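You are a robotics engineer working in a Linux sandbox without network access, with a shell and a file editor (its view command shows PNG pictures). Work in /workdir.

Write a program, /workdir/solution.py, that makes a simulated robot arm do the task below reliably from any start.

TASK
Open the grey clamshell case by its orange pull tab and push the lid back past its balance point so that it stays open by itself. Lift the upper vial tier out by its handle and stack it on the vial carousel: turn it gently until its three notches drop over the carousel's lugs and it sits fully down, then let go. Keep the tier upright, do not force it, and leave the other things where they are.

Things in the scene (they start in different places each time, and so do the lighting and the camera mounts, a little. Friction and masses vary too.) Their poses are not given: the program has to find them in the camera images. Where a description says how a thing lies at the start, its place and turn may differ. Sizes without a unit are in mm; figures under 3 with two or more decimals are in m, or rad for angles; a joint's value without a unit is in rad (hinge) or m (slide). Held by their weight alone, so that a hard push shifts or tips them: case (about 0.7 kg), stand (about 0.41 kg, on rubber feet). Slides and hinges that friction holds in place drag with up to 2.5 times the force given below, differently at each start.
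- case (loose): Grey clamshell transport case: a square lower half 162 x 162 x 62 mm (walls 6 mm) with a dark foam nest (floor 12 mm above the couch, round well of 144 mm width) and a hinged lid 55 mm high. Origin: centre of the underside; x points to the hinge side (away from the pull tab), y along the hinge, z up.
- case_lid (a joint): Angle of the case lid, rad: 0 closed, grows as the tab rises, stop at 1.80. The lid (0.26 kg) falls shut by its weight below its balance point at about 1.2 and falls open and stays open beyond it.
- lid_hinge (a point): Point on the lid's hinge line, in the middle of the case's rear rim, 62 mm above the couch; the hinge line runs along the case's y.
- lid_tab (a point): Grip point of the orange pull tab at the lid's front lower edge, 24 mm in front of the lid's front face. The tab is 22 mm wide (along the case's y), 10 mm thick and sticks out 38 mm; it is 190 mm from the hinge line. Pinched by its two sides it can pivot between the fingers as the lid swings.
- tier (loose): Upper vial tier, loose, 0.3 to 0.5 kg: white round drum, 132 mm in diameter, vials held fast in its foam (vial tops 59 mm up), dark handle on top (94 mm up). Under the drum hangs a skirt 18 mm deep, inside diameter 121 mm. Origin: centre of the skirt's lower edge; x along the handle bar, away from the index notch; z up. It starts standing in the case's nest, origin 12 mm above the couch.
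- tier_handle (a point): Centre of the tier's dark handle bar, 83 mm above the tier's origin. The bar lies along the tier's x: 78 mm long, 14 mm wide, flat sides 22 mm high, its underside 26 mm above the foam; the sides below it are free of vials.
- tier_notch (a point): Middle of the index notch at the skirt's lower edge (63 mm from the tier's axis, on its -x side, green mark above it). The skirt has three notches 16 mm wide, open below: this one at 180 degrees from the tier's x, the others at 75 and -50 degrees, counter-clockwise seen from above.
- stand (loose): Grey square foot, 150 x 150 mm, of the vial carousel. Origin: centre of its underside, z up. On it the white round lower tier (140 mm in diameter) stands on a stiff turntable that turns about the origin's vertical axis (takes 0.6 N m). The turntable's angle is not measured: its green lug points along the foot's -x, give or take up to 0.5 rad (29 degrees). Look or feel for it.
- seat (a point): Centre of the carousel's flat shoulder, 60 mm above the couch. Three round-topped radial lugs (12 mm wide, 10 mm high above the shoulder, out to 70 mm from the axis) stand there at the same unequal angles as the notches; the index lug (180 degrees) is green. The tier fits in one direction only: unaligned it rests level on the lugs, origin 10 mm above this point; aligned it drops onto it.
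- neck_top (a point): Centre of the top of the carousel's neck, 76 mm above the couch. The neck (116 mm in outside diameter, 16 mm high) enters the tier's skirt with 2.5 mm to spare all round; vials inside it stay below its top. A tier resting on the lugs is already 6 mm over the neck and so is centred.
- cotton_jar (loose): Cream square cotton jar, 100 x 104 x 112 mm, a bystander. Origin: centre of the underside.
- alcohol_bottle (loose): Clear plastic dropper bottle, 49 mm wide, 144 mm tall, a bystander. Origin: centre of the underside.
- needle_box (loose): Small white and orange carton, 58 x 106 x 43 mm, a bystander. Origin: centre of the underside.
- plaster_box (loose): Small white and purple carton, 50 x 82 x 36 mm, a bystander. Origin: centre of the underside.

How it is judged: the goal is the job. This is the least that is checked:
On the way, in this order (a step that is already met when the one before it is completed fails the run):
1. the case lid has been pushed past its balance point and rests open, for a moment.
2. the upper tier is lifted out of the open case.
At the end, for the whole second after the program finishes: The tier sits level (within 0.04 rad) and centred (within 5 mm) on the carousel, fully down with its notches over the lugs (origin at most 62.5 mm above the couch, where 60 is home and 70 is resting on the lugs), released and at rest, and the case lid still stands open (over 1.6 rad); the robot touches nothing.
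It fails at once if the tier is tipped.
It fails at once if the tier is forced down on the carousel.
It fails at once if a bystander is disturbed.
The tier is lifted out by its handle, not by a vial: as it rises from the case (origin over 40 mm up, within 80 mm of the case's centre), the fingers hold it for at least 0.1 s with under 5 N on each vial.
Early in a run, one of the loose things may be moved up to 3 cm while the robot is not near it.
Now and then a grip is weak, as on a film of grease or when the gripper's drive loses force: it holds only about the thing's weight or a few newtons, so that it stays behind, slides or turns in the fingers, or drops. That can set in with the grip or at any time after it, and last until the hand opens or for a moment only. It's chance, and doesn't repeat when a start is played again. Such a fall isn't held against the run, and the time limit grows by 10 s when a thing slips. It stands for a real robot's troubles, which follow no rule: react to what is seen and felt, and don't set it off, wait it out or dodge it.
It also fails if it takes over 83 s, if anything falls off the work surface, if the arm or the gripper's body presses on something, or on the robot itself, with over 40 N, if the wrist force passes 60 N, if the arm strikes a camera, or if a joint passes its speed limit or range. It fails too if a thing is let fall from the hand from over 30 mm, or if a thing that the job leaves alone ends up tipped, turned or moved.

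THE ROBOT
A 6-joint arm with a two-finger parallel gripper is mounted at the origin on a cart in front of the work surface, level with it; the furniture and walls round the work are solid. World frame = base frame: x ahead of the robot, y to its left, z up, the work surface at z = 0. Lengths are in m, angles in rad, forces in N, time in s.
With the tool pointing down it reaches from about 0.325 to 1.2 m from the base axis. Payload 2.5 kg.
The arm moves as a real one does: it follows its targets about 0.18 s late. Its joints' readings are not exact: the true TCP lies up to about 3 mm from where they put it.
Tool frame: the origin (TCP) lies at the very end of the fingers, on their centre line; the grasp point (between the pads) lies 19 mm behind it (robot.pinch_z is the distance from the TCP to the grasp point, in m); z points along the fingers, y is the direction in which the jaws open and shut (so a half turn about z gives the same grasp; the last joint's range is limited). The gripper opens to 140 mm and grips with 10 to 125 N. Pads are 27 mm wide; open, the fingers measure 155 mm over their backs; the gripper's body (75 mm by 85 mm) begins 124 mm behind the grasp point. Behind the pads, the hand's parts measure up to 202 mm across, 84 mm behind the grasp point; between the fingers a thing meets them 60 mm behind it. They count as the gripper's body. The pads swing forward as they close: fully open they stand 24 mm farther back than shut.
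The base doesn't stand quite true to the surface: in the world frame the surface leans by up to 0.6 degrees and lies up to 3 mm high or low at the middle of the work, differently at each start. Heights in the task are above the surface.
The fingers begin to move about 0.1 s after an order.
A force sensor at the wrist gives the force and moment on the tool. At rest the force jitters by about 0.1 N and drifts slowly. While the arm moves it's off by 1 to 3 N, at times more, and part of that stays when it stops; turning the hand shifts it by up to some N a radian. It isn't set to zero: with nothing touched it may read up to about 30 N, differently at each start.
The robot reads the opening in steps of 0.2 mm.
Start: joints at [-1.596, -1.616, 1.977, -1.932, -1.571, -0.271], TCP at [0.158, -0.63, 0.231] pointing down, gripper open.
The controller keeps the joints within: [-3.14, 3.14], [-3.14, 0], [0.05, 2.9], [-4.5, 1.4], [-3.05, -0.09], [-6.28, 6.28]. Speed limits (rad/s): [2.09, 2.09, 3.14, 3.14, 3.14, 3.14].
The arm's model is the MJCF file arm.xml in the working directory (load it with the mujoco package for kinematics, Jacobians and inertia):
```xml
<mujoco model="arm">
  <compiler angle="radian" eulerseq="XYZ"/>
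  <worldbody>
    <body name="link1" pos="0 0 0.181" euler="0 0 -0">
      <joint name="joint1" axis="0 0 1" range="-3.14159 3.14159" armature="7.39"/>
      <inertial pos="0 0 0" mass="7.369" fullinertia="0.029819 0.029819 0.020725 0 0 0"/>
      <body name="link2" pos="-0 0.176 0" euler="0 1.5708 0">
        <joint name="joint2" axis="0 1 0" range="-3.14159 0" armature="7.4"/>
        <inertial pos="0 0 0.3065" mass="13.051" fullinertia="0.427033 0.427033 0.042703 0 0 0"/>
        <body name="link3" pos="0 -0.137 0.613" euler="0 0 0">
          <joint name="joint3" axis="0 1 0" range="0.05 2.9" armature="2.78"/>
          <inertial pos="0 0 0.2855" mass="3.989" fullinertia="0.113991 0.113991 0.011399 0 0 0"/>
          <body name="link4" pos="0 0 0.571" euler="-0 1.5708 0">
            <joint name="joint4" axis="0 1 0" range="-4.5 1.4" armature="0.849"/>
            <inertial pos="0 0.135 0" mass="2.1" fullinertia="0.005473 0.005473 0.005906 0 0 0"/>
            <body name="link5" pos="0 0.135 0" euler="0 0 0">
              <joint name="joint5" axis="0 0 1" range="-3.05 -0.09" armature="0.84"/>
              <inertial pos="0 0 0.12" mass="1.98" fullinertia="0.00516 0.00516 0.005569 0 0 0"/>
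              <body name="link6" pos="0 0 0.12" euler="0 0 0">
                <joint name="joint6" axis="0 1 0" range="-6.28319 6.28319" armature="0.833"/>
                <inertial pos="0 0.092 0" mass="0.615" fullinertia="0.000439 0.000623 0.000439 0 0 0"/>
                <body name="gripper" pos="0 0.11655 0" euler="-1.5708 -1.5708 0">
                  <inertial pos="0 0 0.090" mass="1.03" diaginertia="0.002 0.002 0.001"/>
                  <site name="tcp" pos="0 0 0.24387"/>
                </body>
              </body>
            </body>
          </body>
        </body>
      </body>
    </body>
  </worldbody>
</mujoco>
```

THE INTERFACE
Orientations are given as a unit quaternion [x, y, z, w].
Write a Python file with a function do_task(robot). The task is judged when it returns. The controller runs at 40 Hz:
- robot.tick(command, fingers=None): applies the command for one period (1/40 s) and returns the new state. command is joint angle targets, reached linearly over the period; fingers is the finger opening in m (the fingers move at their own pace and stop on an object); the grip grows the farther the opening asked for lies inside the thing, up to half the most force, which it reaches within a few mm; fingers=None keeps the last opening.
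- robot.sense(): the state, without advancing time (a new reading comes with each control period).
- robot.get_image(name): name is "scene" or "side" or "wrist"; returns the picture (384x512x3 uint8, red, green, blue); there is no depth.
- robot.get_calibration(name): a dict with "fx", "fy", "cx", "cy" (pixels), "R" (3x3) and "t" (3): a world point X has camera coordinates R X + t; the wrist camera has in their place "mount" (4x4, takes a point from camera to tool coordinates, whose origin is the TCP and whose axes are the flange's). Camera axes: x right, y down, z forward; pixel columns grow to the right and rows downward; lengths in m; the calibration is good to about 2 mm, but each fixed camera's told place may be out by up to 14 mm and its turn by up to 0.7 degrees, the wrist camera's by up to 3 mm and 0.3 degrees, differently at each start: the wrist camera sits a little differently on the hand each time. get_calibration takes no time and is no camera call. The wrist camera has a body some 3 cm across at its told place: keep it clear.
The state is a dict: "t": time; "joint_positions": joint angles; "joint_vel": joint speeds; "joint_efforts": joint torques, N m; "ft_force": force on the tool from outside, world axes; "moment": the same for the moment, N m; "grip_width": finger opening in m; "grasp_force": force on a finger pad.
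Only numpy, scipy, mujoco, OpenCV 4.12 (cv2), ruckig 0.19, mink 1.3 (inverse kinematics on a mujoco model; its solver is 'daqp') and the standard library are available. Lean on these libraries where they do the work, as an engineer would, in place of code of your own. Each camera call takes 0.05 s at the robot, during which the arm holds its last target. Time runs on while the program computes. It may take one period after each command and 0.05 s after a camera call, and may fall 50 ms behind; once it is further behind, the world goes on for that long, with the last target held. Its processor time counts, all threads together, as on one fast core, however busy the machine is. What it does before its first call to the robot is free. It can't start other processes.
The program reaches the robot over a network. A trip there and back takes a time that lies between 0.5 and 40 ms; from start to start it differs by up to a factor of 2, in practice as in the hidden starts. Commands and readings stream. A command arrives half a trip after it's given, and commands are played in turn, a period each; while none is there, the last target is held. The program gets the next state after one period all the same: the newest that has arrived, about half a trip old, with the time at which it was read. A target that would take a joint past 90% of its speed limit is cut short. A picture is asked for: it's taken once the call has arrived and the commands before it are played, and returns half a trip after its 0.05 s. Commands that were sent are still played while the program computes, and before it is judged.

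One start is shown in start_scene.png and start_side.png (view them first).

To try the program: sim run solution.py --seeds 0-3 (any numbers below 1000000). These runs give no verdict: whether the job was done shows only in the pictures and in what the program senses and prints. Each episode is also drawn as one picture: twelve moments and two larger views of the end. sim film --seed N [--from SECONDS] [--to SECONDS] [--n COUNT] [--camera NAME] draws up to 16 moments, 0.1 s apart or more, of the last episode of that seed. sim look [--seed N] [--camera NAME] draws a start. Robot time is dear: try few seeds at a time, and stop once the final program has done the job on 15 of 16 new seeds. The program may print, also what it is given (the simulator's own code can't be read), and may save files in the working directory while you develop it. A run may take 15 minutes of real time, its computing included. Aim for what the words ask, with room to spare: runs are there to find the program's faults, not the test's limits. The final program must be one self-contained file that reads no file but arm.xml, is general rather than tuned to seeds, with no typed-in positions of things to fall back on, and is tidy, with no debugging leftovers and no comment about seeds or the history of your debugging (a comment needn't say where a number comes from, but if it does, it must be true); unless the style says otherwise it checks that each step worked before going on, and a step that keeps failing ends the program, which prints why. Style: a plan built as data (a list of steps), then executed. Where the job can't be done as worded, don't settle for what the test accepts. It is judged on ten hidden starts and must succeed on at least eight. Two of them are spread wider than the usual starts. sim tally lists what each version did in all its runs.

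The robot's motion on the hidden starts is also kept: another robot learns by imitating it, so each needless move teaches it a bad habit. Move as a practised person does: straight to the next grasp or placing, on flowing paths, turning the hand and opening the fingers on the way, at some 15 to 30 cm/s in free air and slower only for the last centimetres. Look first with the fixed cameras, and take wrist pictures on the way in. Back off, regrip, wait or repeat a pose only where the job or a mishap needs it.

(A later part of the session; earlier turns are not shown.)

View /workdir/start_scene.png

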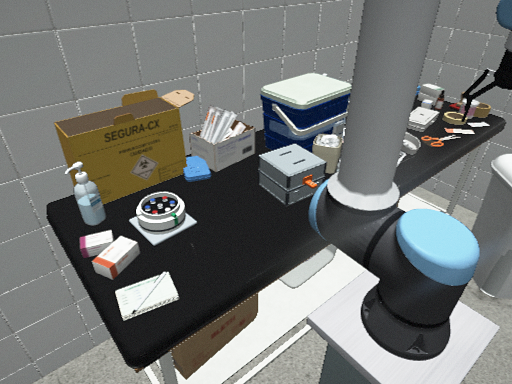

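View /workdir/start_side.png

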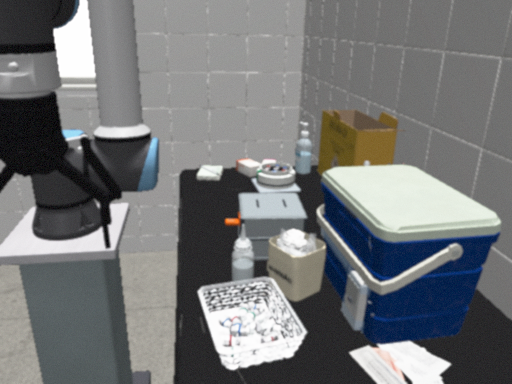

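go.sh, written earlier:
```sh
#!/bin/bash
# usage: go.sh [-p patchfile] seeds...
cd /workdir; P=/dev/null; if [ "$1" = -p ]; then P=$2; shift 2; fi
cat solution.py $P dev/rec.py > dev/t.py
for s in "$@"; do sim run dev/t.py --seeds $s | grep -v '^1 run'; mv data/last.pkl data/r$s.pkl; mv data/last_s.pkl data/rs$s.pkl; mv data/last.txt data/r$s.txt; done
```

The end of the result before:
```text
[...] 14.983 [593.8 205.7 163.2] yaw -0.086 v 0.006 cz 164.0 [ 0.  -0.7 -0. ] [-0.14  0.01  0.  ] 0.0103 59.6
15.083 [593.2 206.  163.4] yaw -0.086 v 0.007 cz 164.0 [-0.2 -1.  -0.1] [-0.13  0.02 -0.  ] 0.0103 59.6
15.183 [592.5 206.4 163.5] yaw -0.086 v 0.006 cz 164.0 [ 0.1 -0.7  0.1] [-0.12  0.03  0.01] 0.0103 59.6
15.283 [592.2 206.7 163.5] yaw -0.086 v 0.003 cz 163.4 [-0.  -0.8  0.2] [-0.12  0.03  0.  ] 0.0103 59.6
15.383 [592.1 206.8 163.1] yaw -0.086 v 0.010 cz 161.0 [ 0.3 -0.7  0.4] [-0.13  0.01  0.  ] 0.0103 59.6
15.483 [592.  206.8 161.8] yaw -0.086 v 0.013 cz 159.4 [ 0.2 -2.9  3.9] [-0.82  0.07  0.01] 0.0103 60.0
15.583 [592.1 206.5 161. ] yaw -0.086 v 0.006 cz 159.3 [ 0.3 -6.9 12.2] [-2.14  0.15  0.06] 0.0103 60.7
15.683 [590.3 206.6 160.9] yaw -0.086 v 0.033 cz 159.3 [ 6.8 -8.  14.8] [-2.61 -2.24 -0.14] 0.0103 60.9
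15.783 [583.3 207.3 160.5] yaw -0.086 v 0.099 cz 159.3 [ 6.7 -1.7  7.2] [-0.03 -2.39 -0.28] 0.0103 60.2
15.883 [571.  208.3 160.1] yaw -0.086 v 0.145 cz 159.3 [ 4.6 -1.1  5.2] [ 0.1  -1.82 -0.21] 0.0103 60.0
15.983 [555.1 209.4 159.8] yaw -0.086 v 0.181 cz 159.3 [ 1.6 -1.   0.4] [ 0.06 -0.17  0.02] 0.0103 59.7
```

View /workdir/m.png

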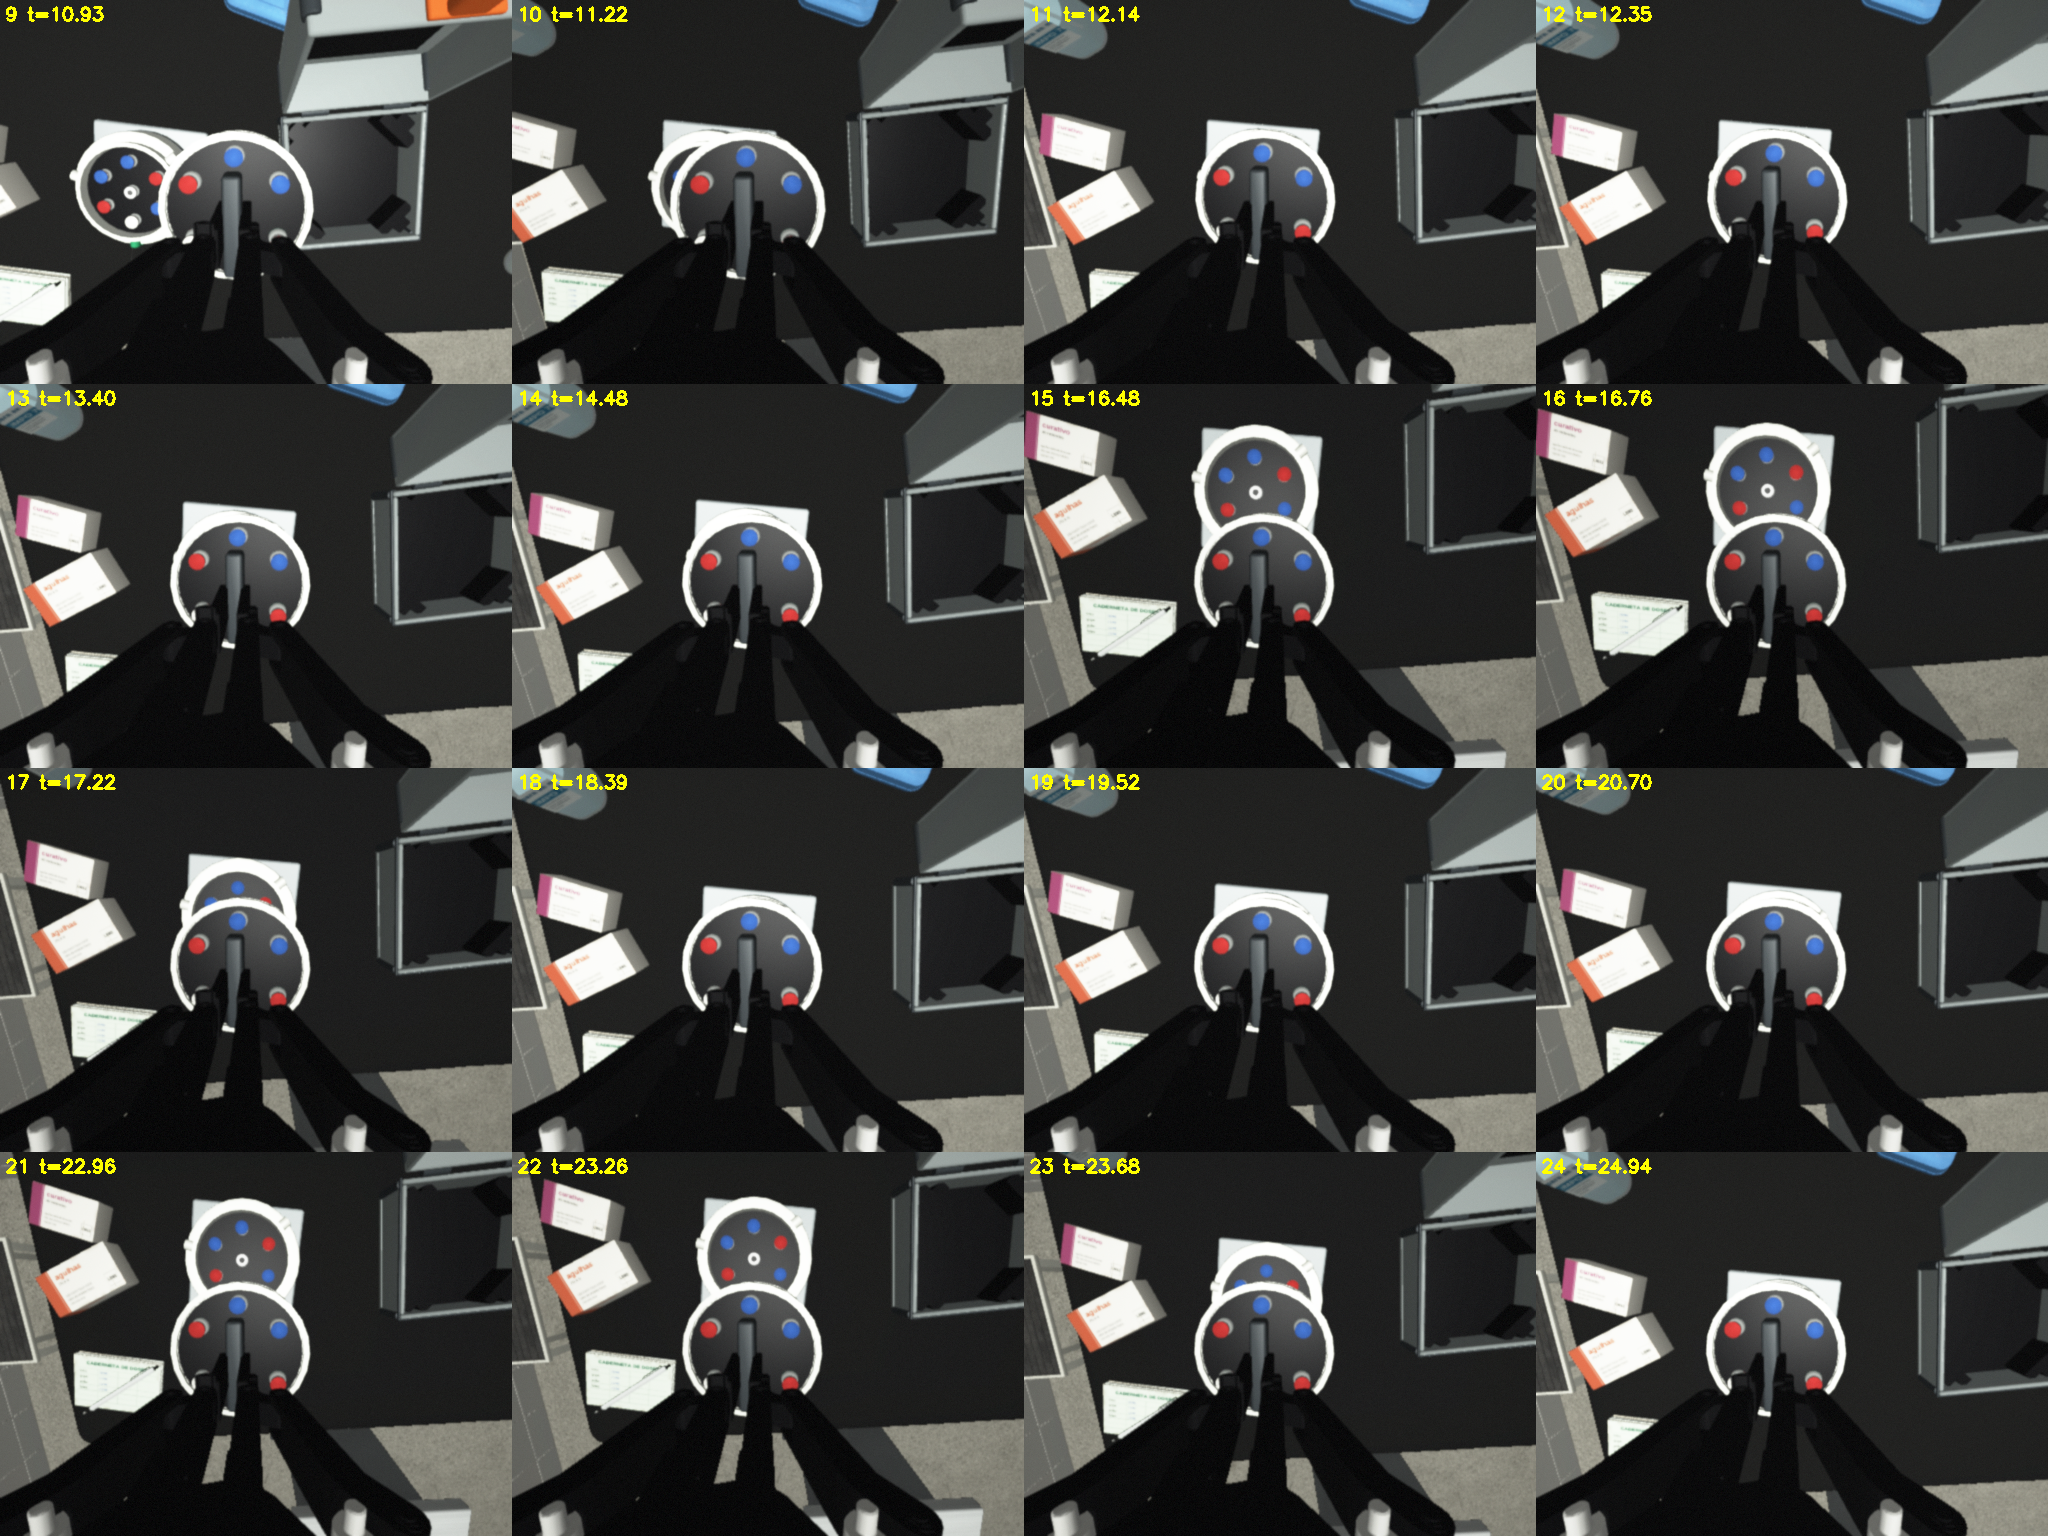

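```bash
cd /workdir; PYTHONPATH=dev python - <<'E'
from ed import Ed
def between(rep,a,b,new):
    i=rep.s.index(a);j=rep.s.index(b,i);rep.s=rep.s[:i]+new+rep.s[j:]
with Ed() as rep:
    rep("[0.008, 0.0003, 0.015, 0.003, 0.0, 0.0]","[0.008, 0.002, 0.02, 0.02, 0.0, 0.0]")
    between(rep,"        i = self.index[name]\n        clearest","        n = len(self.CAMERA_SPREAD)\n        used",'''        i = self.index[name]
        moves = np.zeros(6), self.SLIPPED if name == "held" else self.SHOVED
        readings = [sighting]
        if len(sighting.points) > 3:
            readings.append(Sighting(sighting.rough, sighting.points[:3], sighting.pixels[:3]))
        for moved, reading in itertools.product(moves, readings):
            cov = self.cov.copy()
            cov[i, i] += moved ** 2
            corrected = self._correct(name, view, reading, cov)
            if corrected:
                same_picture = name == "held" and self.sightings[name] and not moved.any()
                if not same_picture:
                    self.x, self.cov = corrected
                self.sightings[name] += 1
                return True
        return False

    def _correct(self, name, view, sighting, cov):
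        """State and covariance after an iterated Kalman update from cov; None if the pixels do not fit."""
''')
    rep("""            return False
        self.x, self.cov = x, cov - gain @ S @ gain.T
        return True
""","""            return None
        return x, cov - gain @ S @ gain.T
""")
    rep("""pose(x=-0.095))
""","""pose(x=-0.095))
    aside[2] = max(aside[2], arm.goal[2] + 0.012)
""")
E
dev/go.sh -p dev/p_t3.py 3; sed -n '/approach/,$p' data/r3.txt | cut -c1-125;  awk 'length>120' solution.py
```

```text
seed 3: ran (26.33 s)
  peaks (forces smoothed over 0.04 s; joint_speed as a share of its limit): {'wrist_N': 23.34, 'joint_speed': 0.33}
  printed:
    9.5 s, lift tier: the tier slid in the fingers
    inject 12.5417 [ 0.598   0.1458  0.1616 -0.0668 -0.0055  0.002 ]
    12.7 s, approach neck: the tier slid in the fingers
    16.7 s, lower tier: the tier does not go over the neck
    Done: the tier is seen 2.0 mm off centre, -0.8 mm above the seat
seed 3 drawn, picture: /workdir/pics/film_55_3.png
approach neck t=12.54
  im12 t=12.62 held  n=3 ok=1 [ -0.    0.1 -55.9   1.3   0.   -0.1] cam [ 0.6  0.9  0.8  0.  -0.1 -2.5  0.9]
  im13 t=13.55 held  n=3 ok=0 [ -0.    0.1 -55.9   1.3   0.   -0.1] cam [ 0.6  0.9  0.8  0.  -0.1 -2.5  0.9]
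lower tier t=13.55
  im14 t=13.76 held  n=3 ok=0 [ -0.    0.1 -55.9   1.3   0.   -0.1] cam [ 0.6  0.9  0.8  0.  -0.1 -2.5  0.9]
  im15 t=14.81 held  n=3 ok=1 [  0.2  -0.9 -84.2  -3.7   0.   -0.3] cam [ 0.9  0.9  0.8 -0.2 -1.1 -2.5  1. ]
  im16 t=15.98 held  n=3 ok=1 [  0.2  -0.9 -84.2  -3.7   0.   -0.3] cam [ 0.9  0.9  0.8 -0.2 -1.1 -2.5  1. ]
  im17 t=18.27 held  n=3 ok=1 [  0.2  -0.9 -84.3  -4.    0.1  -0.5] cam [ 1.   0.9  0.9 -0.4 -2.  -2.4  1. ]
  im17 t=18.27 stand n=5 ok=1 [601.1 213.8   1.3 -86.5  -8.    4.7] cam [ 1.   0.9  0.8 -0.4 -1.9 -2.3  1.1]
carry tier t=18.27
  im18 t=18.57 held  n=3 ok=1 [  0.2  -0.9 -84.3  -4.    0.1  -0.5] cam [ 1.   0.9  0.8 -0.4 -1.9 -2.3  1.1]
  im18 t=18.57 stand n=5 ok=1 [601.1 213.8   1.3 -86.7  -8.    4.7] cam [ 1.   0.9  0.8 -0.4 -1.9 -2.3  1.1]
approach neck t=18.92
  im19 t=19.00 held  n=3 ok=1 [  0.3  -0.9 -84.3  -4.    0.1  -0.5] cam [ 1.   0.9  0.8 -0.4 -1.9 -2.3  1.1]
lower tier t=19.73
  im20 t=20.20 held  n=3 ok=1 [  0.3  -0.9 -84.3  -4.    0.1  -0.5] cam [ 1.   0.9  0.8 -0.4 -1.9 -2.3  1.1]
  im21 t=21.43 held  n=3 ok=1 [  0.3  -0.9 -84.3  -4.    0.1  -0.5] cam [ 1.   0.9  0.8 -0.4 -1.9 -2.3  1.1]
  im22 t=23.91 held  n=3 ok=1 [  0.3  -0.9 -84.3  -4.    0.1  -0.5] cam [ 1.   0.9  0.8 -0.4 -1.9 -2.3  1.1]
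turn tier in t=23.91
let go t=23.91
  im23 t=25.03 tier  n=3 ok=1 [599.1 214.8  60.8 -86.9   0.5  -0.4] cam [ 1.   1.   0.6 -0.4 -1.9 -2.2  1.1]
```

```bash
cd /workdir; python dev/tr.py 3 9.1 10.6 2; sed -n '/lift/,/carry/p' data/r3.txt | head -12 | cut -c1-90
```

```text
9.100 [594.  -58.9  68. ] yaw -0.007 v 0.006 cz 67.4 [0. 0. 0.] [0. 0. 0.] 0.0227 0.0
9.150 [594.1 -59.   68. ] yaw -0.007 v 0.025 cz 67.4 [ 0.8 -1.6  4.4] [-0.38  0.05 -0.01] 0.0122 61.5
9.200 [594.4 -59.1  68.1] yaw -0.007 v 0.001 cz 67.4 [-3.5  0.5  9.9] [0.34 1.15 0.01] 0.0122 62.1
9.250 [594.4 -59.1  68. ] yaw -0.007 v 0.001 cz 67.5 [-4.9  0.8 12. ] [ 0.42  1.52 -0.01] 0.0122 62.3
9.300 [594.4 -59.1  68.1] yaw -0.007 v 0.000 cz 67.8 [-4.1  0.6 11.1] [ 0.36  1.29 -0.  ] 0.0122 62.3
9.350 [594.4 -59.1  68.1] yaw -0.007 v 0.001 cz 68.8 [-0.5 -0.3  4. ] [ 0.02  0.03 -0.01] 0.0122 61.7
9.400 [594.3 -59.   68.1] yaw -0.007 v 0.009 cz 70.7 [ 0.3 -0.6 -1.7] [-0.06 -0.26 -0.  ] 0.0122 60.8
9.450 [593.9 -58.9  68.4] yaw -0.007 v 0.014 cz 73.9 [-0.5 -0.4 -3.6] [ 0.   -0.05 -0.  ] 0.0122 60.3
9.500 [593.7 -58.8  69.4] yaw -0.007 v 0.028 cz 78.2 [ 0.  -0.8 -3.3] [-0.04 -0.04 -0.  ] 0.0122 58.6
9.550 [593.6 -58.8  71.3] yaw -0.007 v 0.046 cz 64.3 [-0.8 -0.6 -2.6] [-0.02  0.12  0.  ] 0.0122 55.5
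9.600 [594.1 -58.9  72.1] yaw -0.007 v 0.012 cz 70.3 [-2.3  1.   6.9] [0.47 0.67 0.  ] 0.0122 55.1
9.650 [594.2 -58.9  71.6] yaw -0.007 v 0.009 cz 70.3 [-0.4  1.1  6.2] [0.48 0.08 0.01] 0.0122 56.2
9.700 [594.2 -58.9  71.2] yaw -0.007 v 0.007 cz 70.3 [-0.3  1.   6.5] [0.46 0.01 0.01] 0.0122 56.8
9.800 [594.2 -58.9  70.9] yaw -0.007 v 0.002 cz 70.3 [-0.1  1.   6.6] [ 0.43 -0.03 -0.  ] 0.0122 57.2
9.850 [594.2 -58.9  70.9] yaw -0.007 v 0.002 cz 70.3 [-0.   0.9  6.6] [ 0.42 -0.04 -0.  ] 0.0122 57.3
9.900 [594.1 -58.9  70.7] yaw -0.007 v 0.014 cz 70.3 [-0.3 -0.3 -0.1] [ 0.01  0.02 -0.  ] 0.0163 0.0
9.950 [593.8 -58.8  70.4] yaw -0.007 v 0.004 cz 70.3 [-0.3 -0.2  0.3] [-0.    0.02 -0.  ] 0.0282 0.0
10.050 [593.7 -58.8  70.3] yaw -0.007 v 0.001 cz 70.3 [-0.3 -0.2  0.3] [-0.01 -0.   -0.  ] 0.0449 0.0
10.100 [593.7 -58.8  70.3] yaw -0.007 v 0.001 cz 70.2 [-0.1 -0.1  0.4] [-0.01  0.   -0.  ] 0.0449 0.0
10.150 [593.7 -58.7  70.3] yaw -0.007 v 0.001 cz 69.8 [-0.2 -0.2  0.4] [-0.01  0.   -0.  ] 0.0449 0.0
10.200 [593.8 -58.7  70.2] yaw -0.006 v 0.003 cz 69.5 [-0.3 -0.3  0.5] [-0.01  0.01  0.  ] 0.0449 0.0
10.250 [593.8 -58.6  70. ] yaw -0.006 v 0.004 cz 69.3 [-0.3 -0.4  0.3] [-0.01  0.   -0.  ] 0.0449 0.0
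10.300 [593.9 -58.5  69.8] yaw -0.006 v 0.005 cz 69.3 [-0.3 -0.4  0.4] [-0.  0. -0.] 0.0449 0.0
10.350 [594.  -58.4  69.7] yaw -0.005 v 0.004 cz 69.3 [-0.4 -0.3  0.2] [-0.  0. -0.] 0.0449 0.0
10.400 [594.  -58.4  69.6] yaw -0.005 v 0.003 cz 69.3 [-0.4 -0.2  0.1] [ 0.    0.01 -0.  ] 0.0449 0.0
10.450 [594.1 -58.3  69.5] yaw -0.005 v 0.001 cz 69.3 [-0.5 -0.2  0.1] [ 0.  0. -0.] 0.0350 0.0
10.500 [594.1 -58.3  69.4] yaw -0.005 v 0.002 cz 69.3 [-0.6 -0.2  0.4] [-0.    0.01 -0.01] 0.0227 0.0
10.550 [594.2 -58.4  69.5] yaw -0.005 v 0.024 cz 69.3 [-0.6 -1.1  3.8] [-0.16  0.28 -0.02] 0.0122 61.9
10.600 [594.4 -58.4  69.6] yaw -0.005 v 0.002 cz 69.3 [-0.8 -0.8  3.7] [-0.14  0.16 -0.01] 0.0122 61.6
lift tier t=9.20
  im6 t=9.78 held  n=3 ok=1 [  0.2   0.5 -56.8   2.6   0.   -0.1] cam [ 0.1  0.7  0.2 -0.6
  im7 t=10.03 tier  n=3 ok=1 [594.2 -58.4  13.3  -4.5  -0.1  -2. ] cam [ 0.1  0.8  0.7 -0.
reach handle t=10.03
grip handle t=10.30
lift tier t=10.60
  im8 t=11.36 held  n=3 ok=1 [  0.1   0.1 -55.8   1.5   0.   -0.1] cam [ 0.7  0.8  0.7 -0.
carry tier t=11.36
```

```bash
cd /workdir; sed -n '1,75p;120,200p' solution.py; tail -110 solution.py | head -45
```

```bash
cd /workdir; sim run solution.py --seeds 5000-5007
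```

```text
"""Open the clamshell case and stack its vial tier on the carousel.

The job is the list PLAN at the end of this file. The fixed cameras give rough places; wrist
pictures taken on the way refine them; the last centimetres on the carousel go by feel.

A pose is [x, y, z, yaw, pitch, roll]. The hand's pose is that of the TCP with z up, so that the
fingers point straight down when pitch and roll are zero. Units are m, rad, N and s.
"""
import itertools
from collections import Counter
from dataclasses import dataclass
from typing import Callable

import cv2
import mink
import mujoco
import numpy as np
import ruckig
from scipy.interpolate import CubicSpline
from scipy.spatial.transform import Rotation

cv2.setNumThreads(1)

# Robot
DT = 1 / 40
CAMERA_TIME = 0.05
FLIP = np.diag([1.0, -1.0, -1.0, 1.0])  # hand frame <-> tool frame
SENSOR_HEIGHT = 0.244  # force sensor above the TCP
FREE_SPEED, LID_SPEED, APPROACH_SPEED = 0.29, 0.2, 0.18
FEEL_SPEED, LANDING_SPEED = 0.011, 0.005

# Case, in its own frame
HINGE = np.array([0.085, 0.0, 0.062])
TAB_GRIP = np.array([-0.194, 0.0, 0.006])  # from the hinge; a little outward, to clear the lid
TAB_BITE = 0.012  # how far the finger tips reach past the tab's middle
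TAB_OPENING, TAB_PINCH = 0.06, 0.0207  # a light pinch, in which the tab can pivot
LID_SURELY_FALLS, LID_RELEASE, LID_STOP = 0.8, 1.75, 1.8
SLOT_HEIGHT = 0.1205  # of the two dark slots on the shut lid
OPEN_LID_LOW, OPEN_LID_HIGH = np.array([0.09, -0.084]), np.array([0.18, 0.084])  # its footprint
NEST_FLOOR = 0.012

# Tier and carousel
HANDLE_GRIP = 0.056  # TCP above the tier's origin: the bar deep in the pads, the tips clear of the foam
HANDLE_WIDTH, HANDLE_OPENING, HANDLE_CLAMP = 0.014, 0.045, 0.008
HANDLE_CAGE = 0.0148  # the bar can slide between the fingers but turns with them
TIER_RADIUS = 0.066
SEAT = 0.060
LUG_HEIGHT, NECK_HEIGHT = 0.010, 0.016  # above the seat
CARRY_HEIGHT = 0.105  # of the tier's origin
SEATED = 0.004  # a tier found less than this above the seat is down
TOUCH, BUMP = 1.5, 15.0  # forces that count as a felt contact, and as a collision
NO_GRIP, FIRM_GRIP = 0.3, 25.0  # pad forces
LUG_TORQUE = 0.4  # a turn that meets this moment is pushing against a lug

MAX_TRIES = 4


class StepFailed(Exception):
    """A step did not have its effect."""


def require(condition, complaint):
    if not condition:
        raise StepFailed(complaint)


# ---------------------------------------------------------------------------------- geometry

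NO_HEIGHT, NO_TILT = np.array([1, 1, 0, 1, 1, 1]), np.array([1, 1, 1, 1, 0, 0])  # masks for a pose


def pose(x=0.0, y=0.0, z=0.0, yaw=0.0, pitch=0.0, roll=0.0):
    return np.array([x, y, z, yaw, pitch, roll], float)


STAND_CAPS = Caps("brbbr", np.array([[0.036 * np.cos(a), 0.036 * np.sin(a), 0.0718]
                                     for a in np.radians([-120, -60, 0, 60, 120])]), 0.0075)
TIER_CAPS = Caps("rbbrb", np.array([[-0.0263, -0.0378, 0.057], [0.0263, -0.0378, 0.057], [0.0482, 0.0, 0.057],
                                    [0.0263, 0.0378, 0.057], [-0.0482, 0.0, 0.057]]), 0.008)
HELD_CAPS = Caps("bbr", TIER_CAPS.points[1:4], TIER_CAPS.radius)  # the fingers hide the rear ones
LID_SLOTS = np.array([[-0.035, 0.0, SLOT_HEIGHT], [0.035, 0.0, SLOT_HEIGHT]])


@dataclass
class Sighting:
    """A rough world pose, and the thing's own points with the pixels at which they were seen, clearest first."""
    rough: np.ndarray
    points: np.ndarray
    pixels: np.ndarray


class View:
    """A picture and its projection P. A wrist picture also has the hand's pose and velocity."""

    def __init__(self, image, K, world_to_camera, hand=None, velocity=None, mount=None):
        self.image, self.K, self.P = image, K, K @ world_to_camera[:3]
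        self.hand, self.velocity, self.mount = hand, velocity, mount
        self._blobs = None

    def plane(self, origin):
        """Homography from the xy plane of that pose to pixels."""
        return (self.P @ frame(origin))[:, [0, 1, 3]]

    @property
    def blobs(self):
        """Small red and blue spots: their colours, centres and areas in pixels."""
        if self._blobs is None:
            r, g, b = cv2.split(self.image)
            found = []
            for colour, chroma in (("r", cv2.subtract(r, cv2.max(g, b))), ("b", cv2.subtract(b, r))):
                _, _, stats, _ = cv2.connectedComponentsWithStats((chroma > 45).astype(np.uint8))
                for x, y, w, h, area in stats[1:]:
                    whole = min(x, y) >= 1 and x + w < r.shape[1] and y + h < r.shape[0]
                    if whole and area >= 4 and max(w, h) < 36:
                        patch = chroma[y - 1:y + h + 1, x - 1:x + w + 1].astype(np.float32)
                        m = cv2.moments(np.clip((patch / patch.max() - 0.25) / 0.45, 0, 1))
                        found.append((colour, x - 1 + m["m10"] / m["m00"], y - 1 + m["m01"] / m["m00"], m["m00"]))
            numbers = np.array([f[1:] for f in found]).reshape(-1, 3)
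            self._blobs = np.array([f[0] for f in found], str), numbers[:, :2], numbers[:, 2]
        return self._blobs

    def find_caps(self, caps, near, reach, tolerance=0.004):
        """The pattern of caps, at any turn, within reach of the pose near; None if not seen."""
        colours, pixels, areas = self.blobs
        to_plane = np.linalg.inv(self.plane(compose(near, pose(z=caps.points[0, 2]))))
        h = np.c_[pixels, np.ones(len(pixels))] @ to_plane.T
        spots = (h[:, 0] + 1j * h[:, 1]) / h[:, 2]
        fill = areas * np.abs(np.linalg.det(to_plane) / h[:, 2] ** 3) / (np.pi * caps.radius ** 2)
        keep = (np.abs(spots) < reach + 0.05) & (fill > 0.5)
        keep &= fill < (1.9 if self.hand is not None else 5.0)
        colours, pixels, spots, fill = colours[keep], pixels[keep], spots[keep], fill[keep]
        if len(spots) < 3:
            return None

        # Each pair of spots, taken for a pair of caps, proposes a similarity in the complex plane.
        model = caps.points[:, 0] + 1j * caps.points[:, 1]
        alike = np.array(list(caps.colours))[:, None] == colours
        cap, spot = np.nonzero(alike)
        i, j = np.nonzero(cap[:, None] < cap)
        turn = (spots[spot[i]] - spots[spot[j]]) / (model[cap[i]] - model[cap[j]])
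        shift = spots[spot[i]] - turn * model[cap[i]]
        likely = (np.abs(np.abs(turn) - 1) < tolerance / 0.035) & (np.abs(shift) < reach)
        if not likely.any():
            return None
        turn, shift = turn[likely], shift[likely]
        gaps = np.where(alike, np.abs((turn[:, None] * model + shift[:, None])[..., None] - spots), np.inf)
        # With a cap hidden the pattern fits a half turn round as well: lean to the expected turn.
        lean = 0.15 * tolerance * np.abs(np.angle(turn))
        best = (np.minimum(gaps.min(2), tolerance).sum(1) + lean).argmin()
        seen, match = gaps[best].min(1) < tolerance, gaps[best].argmin(1)
        if self.hand is not None:  # a partly hidden cap has a false centre
            seen &= fill[match] > 0.86 * np.median(fill[match[seen]])
        if seen.sum() < (3 if self.hand is not None else 4):
            return None
        rough = compose(near, pose(shift[best].real, shift[best].imag, yaw=np.angle(turn[best])))
        order = np.argsort(-fill[match[seen]])
            return None
        known.loosen("stand", Tracker.SHOVED)  # the tier may have knocked it
    arm.glide(job.hand_at_handle(above=0.1))
    arm.run(early=0.3)
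    return "reach handle"


def set_down_and_regrip(job):
    """Put the tier back where it was taken from, if it has come along, and open for a new grip."""
    arm, known = job.arm, job.known
    arm.stop_short()
    seen = job.find_in_hand()
    rest = known["tier"][2] - known["held"][2]  # the hand's height with the tier back down
    if arm.grip > NO_GRIP and arm.goal[2] > rest + 0.004:
        if seen and arm.goal[2] > rest + 0.01:
            arm.shift(pose(z=rest + 0.006 - arm.goal[2]), speed=0.06, accel=0.4)
            arm.run(until=job.slide_sensor())
            arm.stop_short()
        job.feel_down(rest)
    job.open_fingers(HANDLE_OPENING)
    known.loosen("tier", Tracker.SHOVED)
    if "tier" not in job.see("tier")[1]:
        return find_tier_again(job)
    return "reach handle"


def steady_tier(job):
    """The tier slid on the way down to the neck: stop sinking, see how it hangs and centre it."""
    arm = job.arm
    arm.level_off()
    arm.run()
    job.find_in_hand()
    if arm.grip <= NO_GRIP:
        return find_tier_again(job)
    clear = job.hand_at_seat(NECK_HEIGHT + 0.003)
    if np.linalg.norm((clear - arm.goal)[:2]) > 0.002:
        arm.shift(pose(z=max(clear[2] - arm.goal[2], 0)), accel=0.2)
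        arm.run(early=0.1)
        arm.aim(clear)
        arm.arrive()
    return "lower tier"


def look_at_carousel(job):
    """Draw the tier aside, if it is still in the hand, for a clear look at the carousel."""
```

```text
seed 5000: ran (16.42 s)
  peaks (forces smoothed over 0.04 s; joint_speed as a share of its limit): {'wrist_N': 9.68, 'joint_speed': 0.34}
  printed:
    Done: the tier is seen 1.4 mm off centre, -0.2 mm above the seat
seed 5001: ran (16.67 s)
  peaks (forces smoothed over 0.04 s; joint_speed as a share of its limit): {'wrist_N': 10.24, 'joint_speed': 0.39}
  printed:
    Done: the tier is seen 1.1 mm off centre, -0.6 mm above the seat
seed 5002: ran (17.79 s)
  peaks (forces smoothed over 0.04 s; joint_speed as a share of its limit): {'wrist_N': 9.86, 'joint_speed': 0.35}
  printed:
    Done: the tier is seen 0.8 mm off centre, -0.9 mm above the seat
seed 5003: ran (17.13 s)
  peaks (forces smoothed over 0.04 s; joint_speed as a share of its limit): {'wrist_N': 10.18, 'joint_speed': 0.36}
  printed:
    Done: the tier is seen 0.6 mm off centre, -0.5 mm above the seat
seed 5004: ran (16.5 s)
  peaks (forces smoothed over 0.04 s; joint_speed as a share of its limit): {'wrist_N': 11.22, 'joint_speed': 0.39}
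  printed:
    Done: the tier is seen 0.8 mm off centre, 0.1 mm above the seat
seed 5005: ran (17.08 s)
  peaks (forces smoothed over 0.04 s; joint_speed as a share of its limit): {'wrist_N': 7.83, 'joint_speed': 0.35}
  printed:
    Done: the tier is seen 0.9 mm off centre, -0.4 mm above the seat
seed 5006: ran (17.38 s)
  peaks (forces smoothed over 0.04 s; joint_speed as a share of its limit): {'wrist_N': 12.19, 'joint_speed': 0.46}
  printed:
    Done: the tier is seen 1.0 mm off centre, -0.4 mm above the seat
seed 5007: ran (16.53 s)
  peaks (forces smoothed over 0.04 s; joint_speed as a share of its limit): {'wrist_N': 11.69, 'joint_speed': 0.38}
  printed:
    Done: the tier is seen 0.9 mm off centre, -0.5 mm above the seat
seed 5000 drawn, picture: /workdir/pics/film_63_5000.png
seed 5001 drawn, picture: /workdir/pics/film_63_5001.png
seed 5002 drawn, picture: /workdir/pics/film_63_5002.png
seed 5003 drawn, picture: /workdir/pics/film_63_5003.png
seed 5004 drawn, picture: /workdir/pics/film_63_5004.png
seed 5005 drawn, picture: /workdir/pics/film_63_5005.png
seed 5006 drawn, picture: /workdir/pics/film_63_5006.png
seed 5007 drawn, picture: /workdir/pics/film_63_5007.png
8 run
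```

```bash
cd /workdir; sim run solution.py --seeds 5008-5015 | grep -v drawn; python - <<'E'
import cv2,glob,numpy as np
L=[]
for s in range(5000,5016):
    im=cv2.imread(glob.glob(f'pics/film_*_{s}.png')[0]);b=im[675:]
    o=np.hstack([cv2.resize(b[:,:600],(300,225),interpolation=cv2.INTER_AREA),b[110:335,780:1040]]);cv2.putText(o,str(s),(5,215),0,.6,(0,255,255),2);L.append(o)
cv2.imwrite('m.png',np.vstack([np.hstack(L[i:i+4]) for i in range(0,16,4)]))
E
```

View /workdir/m.png

```text
seed 5008: ran (17.58 s)
  peaks (forces smoothed over 0.04 s; joint_speed as a share of its limit): {'wrist_N': 10.25, 'joint_speed': 0.43}
  printed:
    Done: the tier is seen 0.9 mm off centre, -0.6 mm above the seat
seed 5009: ran (16.48 s)
  peaks (forces smoothed over 0.04 s; joint_speed as a share of its limit): {'wrist_N': 8.91, 'joint_speed': 0.33}
  printed:
    Done: the tier is seen 1.0 mm off centre, -0.1 mm above the seat
seed 5010: ran (16.4 s)
  peaks (forces smoothed over 0.04 s; joint_speed as a share of its limit): {'wrist_N': 10.29, 'joint_speed': 0.33}
  printed:
    Done: the tier is seen 0.6 mm off centre, 0.1 mm above the seat
seed 5011: ran (18.02 s)
  peaks (forces smoothed over 0.04 s; joint_speed as a share of its limit): {'wrist_N': 10.02, 'joint_speed': 0.37}
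  printed:
    Done: the tier is seen 0.8 mm off centre, -1.5 mm above the seat
seed 5012: ran (17.67 s)
  peaks (forces smoothed over 0.04 s; joint_speed as a share of its limit): {'wrist_N': 8.38, 'joint_speed': 0.39}
  printed:
    Done: the tier is seen 0.8 mm off centre, -0.9 mm above the seat
seed 5013: ran (17.59 s)
  peaks (forces smoothed over 0.04 s; joint_speed as a share of its limit): {'wrist_N': 9.6, 'joint_speed': 0.38}
  printed:
    Done: the tier is seen 1.2 mm off centre, -0.8 mm above the seat
seed 5014: ran (17.77 s)
  peaks (forces smoothed over 0.04 s; joint_speed as a share of its limit): {'wrist_N': 9.93, 'joint_speed': 0.36}
  printed:
    Done: the tier is seen 0.6 mm off centre, -1.3 mm above the seat
seed 5015: ran (18.41 s)
  peaks (forces smoothed over 0.04 s; joint_speed as a share of its limit): {'wrist_N': 10.09, 'joint_speed': 0.33}
  printed:
    10.8 s, carry tier: the wrist camera has not seen the carousel
    Done: the tier is seen 1.3 mm off centre, 0.0 mm above the seat
8 run
```

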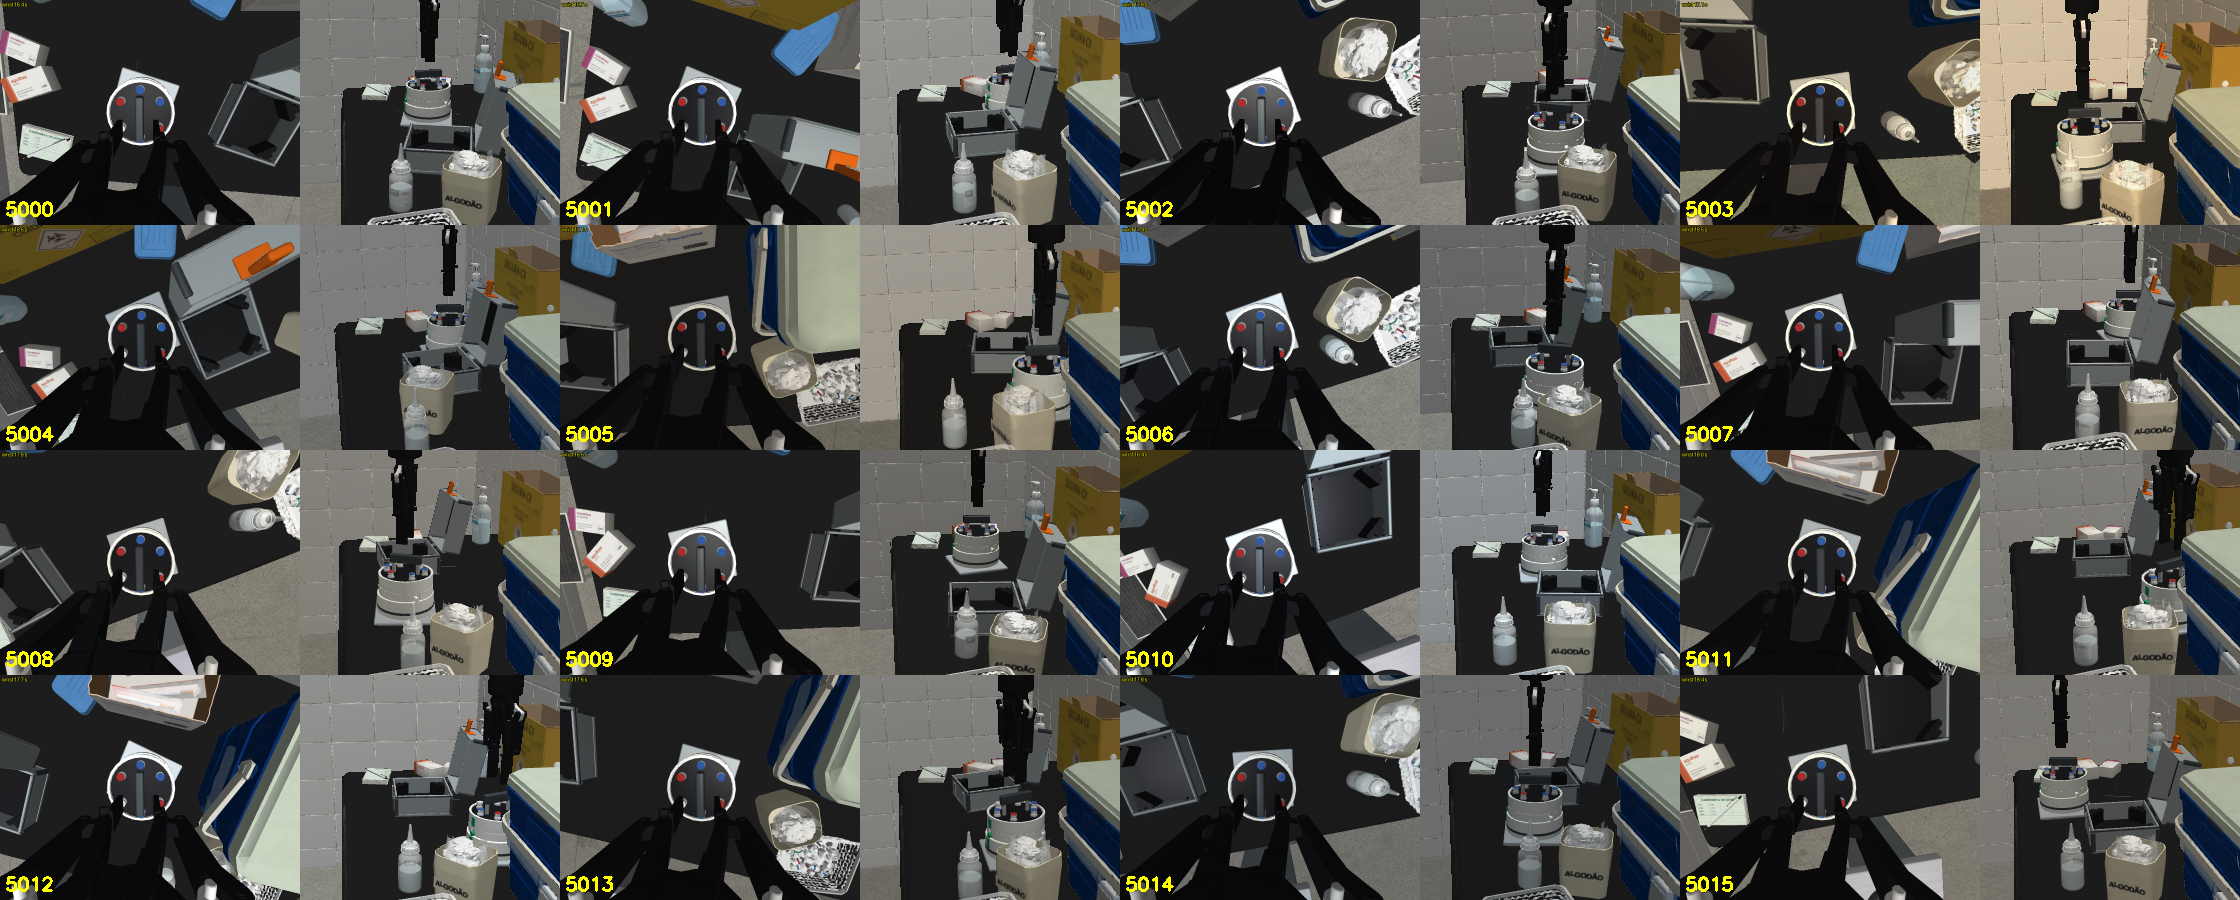

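```bash
cd /workdir; sim tally | tail -8; rm -rf m.png m0.png m1.png m2.png __pycache__ dev data; ls; wc -l solution.py
```

```text
version 25, dev/t.py: 1 runs, on seeds 3; peak wrist force 12 N, highest fall 5 mm, largest shift of a thing to be left alone 0 mm
version 26, dev/t.py: 1 runs, on seeds 5; peak wrist force 10 N, highest fall 0 mm, largest shift of a thing to be left alone 0 mm
version 27, dev/t.py: 1 runs, on seeds 15; peak wrist force 12 N, highest fall 0 mm, largest shift of a thing to be left alone 0 mm
version 28, dev/t.py: 1 runs, on seeds 16; peak wrist force 10 N, highest fall 7 mm, largest shift of a thing to be left alone 0 mm
version 29, dev/t.py: 1 runs, on seeds 16; peak wrist force 10 N, highest fall 7 mm, largest shift of a thing to be left alone 0 mm
version 30, dev/t.py: 1 runs, on seeds 3; peak wrist force 19 N, highest fall 20 mm, largest shift of a thing to be left alone 0 mm
version 31, dev/t.py: 1 runs, on seeds 3; peak wrist force 23 N, highest fall 16 mm, largest shift of a thing to be left alone 0 mm
version 32, solution.py as it stands: 16 runs, on seeds 5000-5015; peak wrist force 12 N, highest fall 0 mm, largest shift of a thing to be left alone 0 mm
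arm.xml
pics
solution.py
start_scene.png
start_side.png
980 solution.py
```

```bash
cd /workdir; sim tally | cut -c1-210
```

```text
versions 1-20: 44 runs
version 21, dev/t.py: 1 runs, on seeds 5; peak wrist force 11 N, highest fall 0 mm, largest shift of a thing to be left alone 0 mm
version 22, dev/t.py: 1 runs, on seeds 3; peak wrist force 13 N, highest fall 19 mm, largest shift of a thing to be left alone 0 mm
version 23, dev/t.py: 1 runs, on seeds 7; peak wrist force 12 N, highest fall 20 mm, largest shift of a thing to be left alone 0 mm
version 24, dev/t.py: 1 runs, on seeds 10; peak wrist force 12 N, highest fall 15 mm, largest shift of a thing to be left alone 0 mm
version 25, dev/t.py: 1 runs, on seeds 3; peak wrist force 12 N, highest fall 5 mm, largest shift of a thing to be left alone 0 mm
version 26, dev/t.py: 1 runs, on seeds 5; peak wrist force 10 N, highest fall 0 mm, largest shift of a thing to be left alone 0 mm
version 27, dev/t.py: 1 runs, on seeds 15; peak wrist force 12 N, highest fall 0 mm, largest shift of a thing to be left alone 0 mm
version 28, dev/t.py: 1 runs, on seeds 16; peak wrist force 10 N, highest fall 7 mm, largest shift of a thing to be left alone 0 mm
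version 29, dev/t.py: 1 runs, on seeds 16; peak wrist force 10 N, highest fall 7 mm, largest shift of a thing to be left alone 0 mm
version 30, dev/t.py: 1 runs, on seeds 3; peak wrist force 19 N, highest fall 20 mm, largest shift of a thing to be left alone 0 mm
version 31, dev/t.py: 1 runs, on seeds 3; peak wrist force 23 N, highest fall 16 mm, largest shift of a thing to be left alone 0 mm
version 32, solution.py as it stands: 16 runs, on seeds 5000-5015; peak wrist force 12 N, highest fall 0 mm, largest shift of a thing to be left alone 0 mm
```

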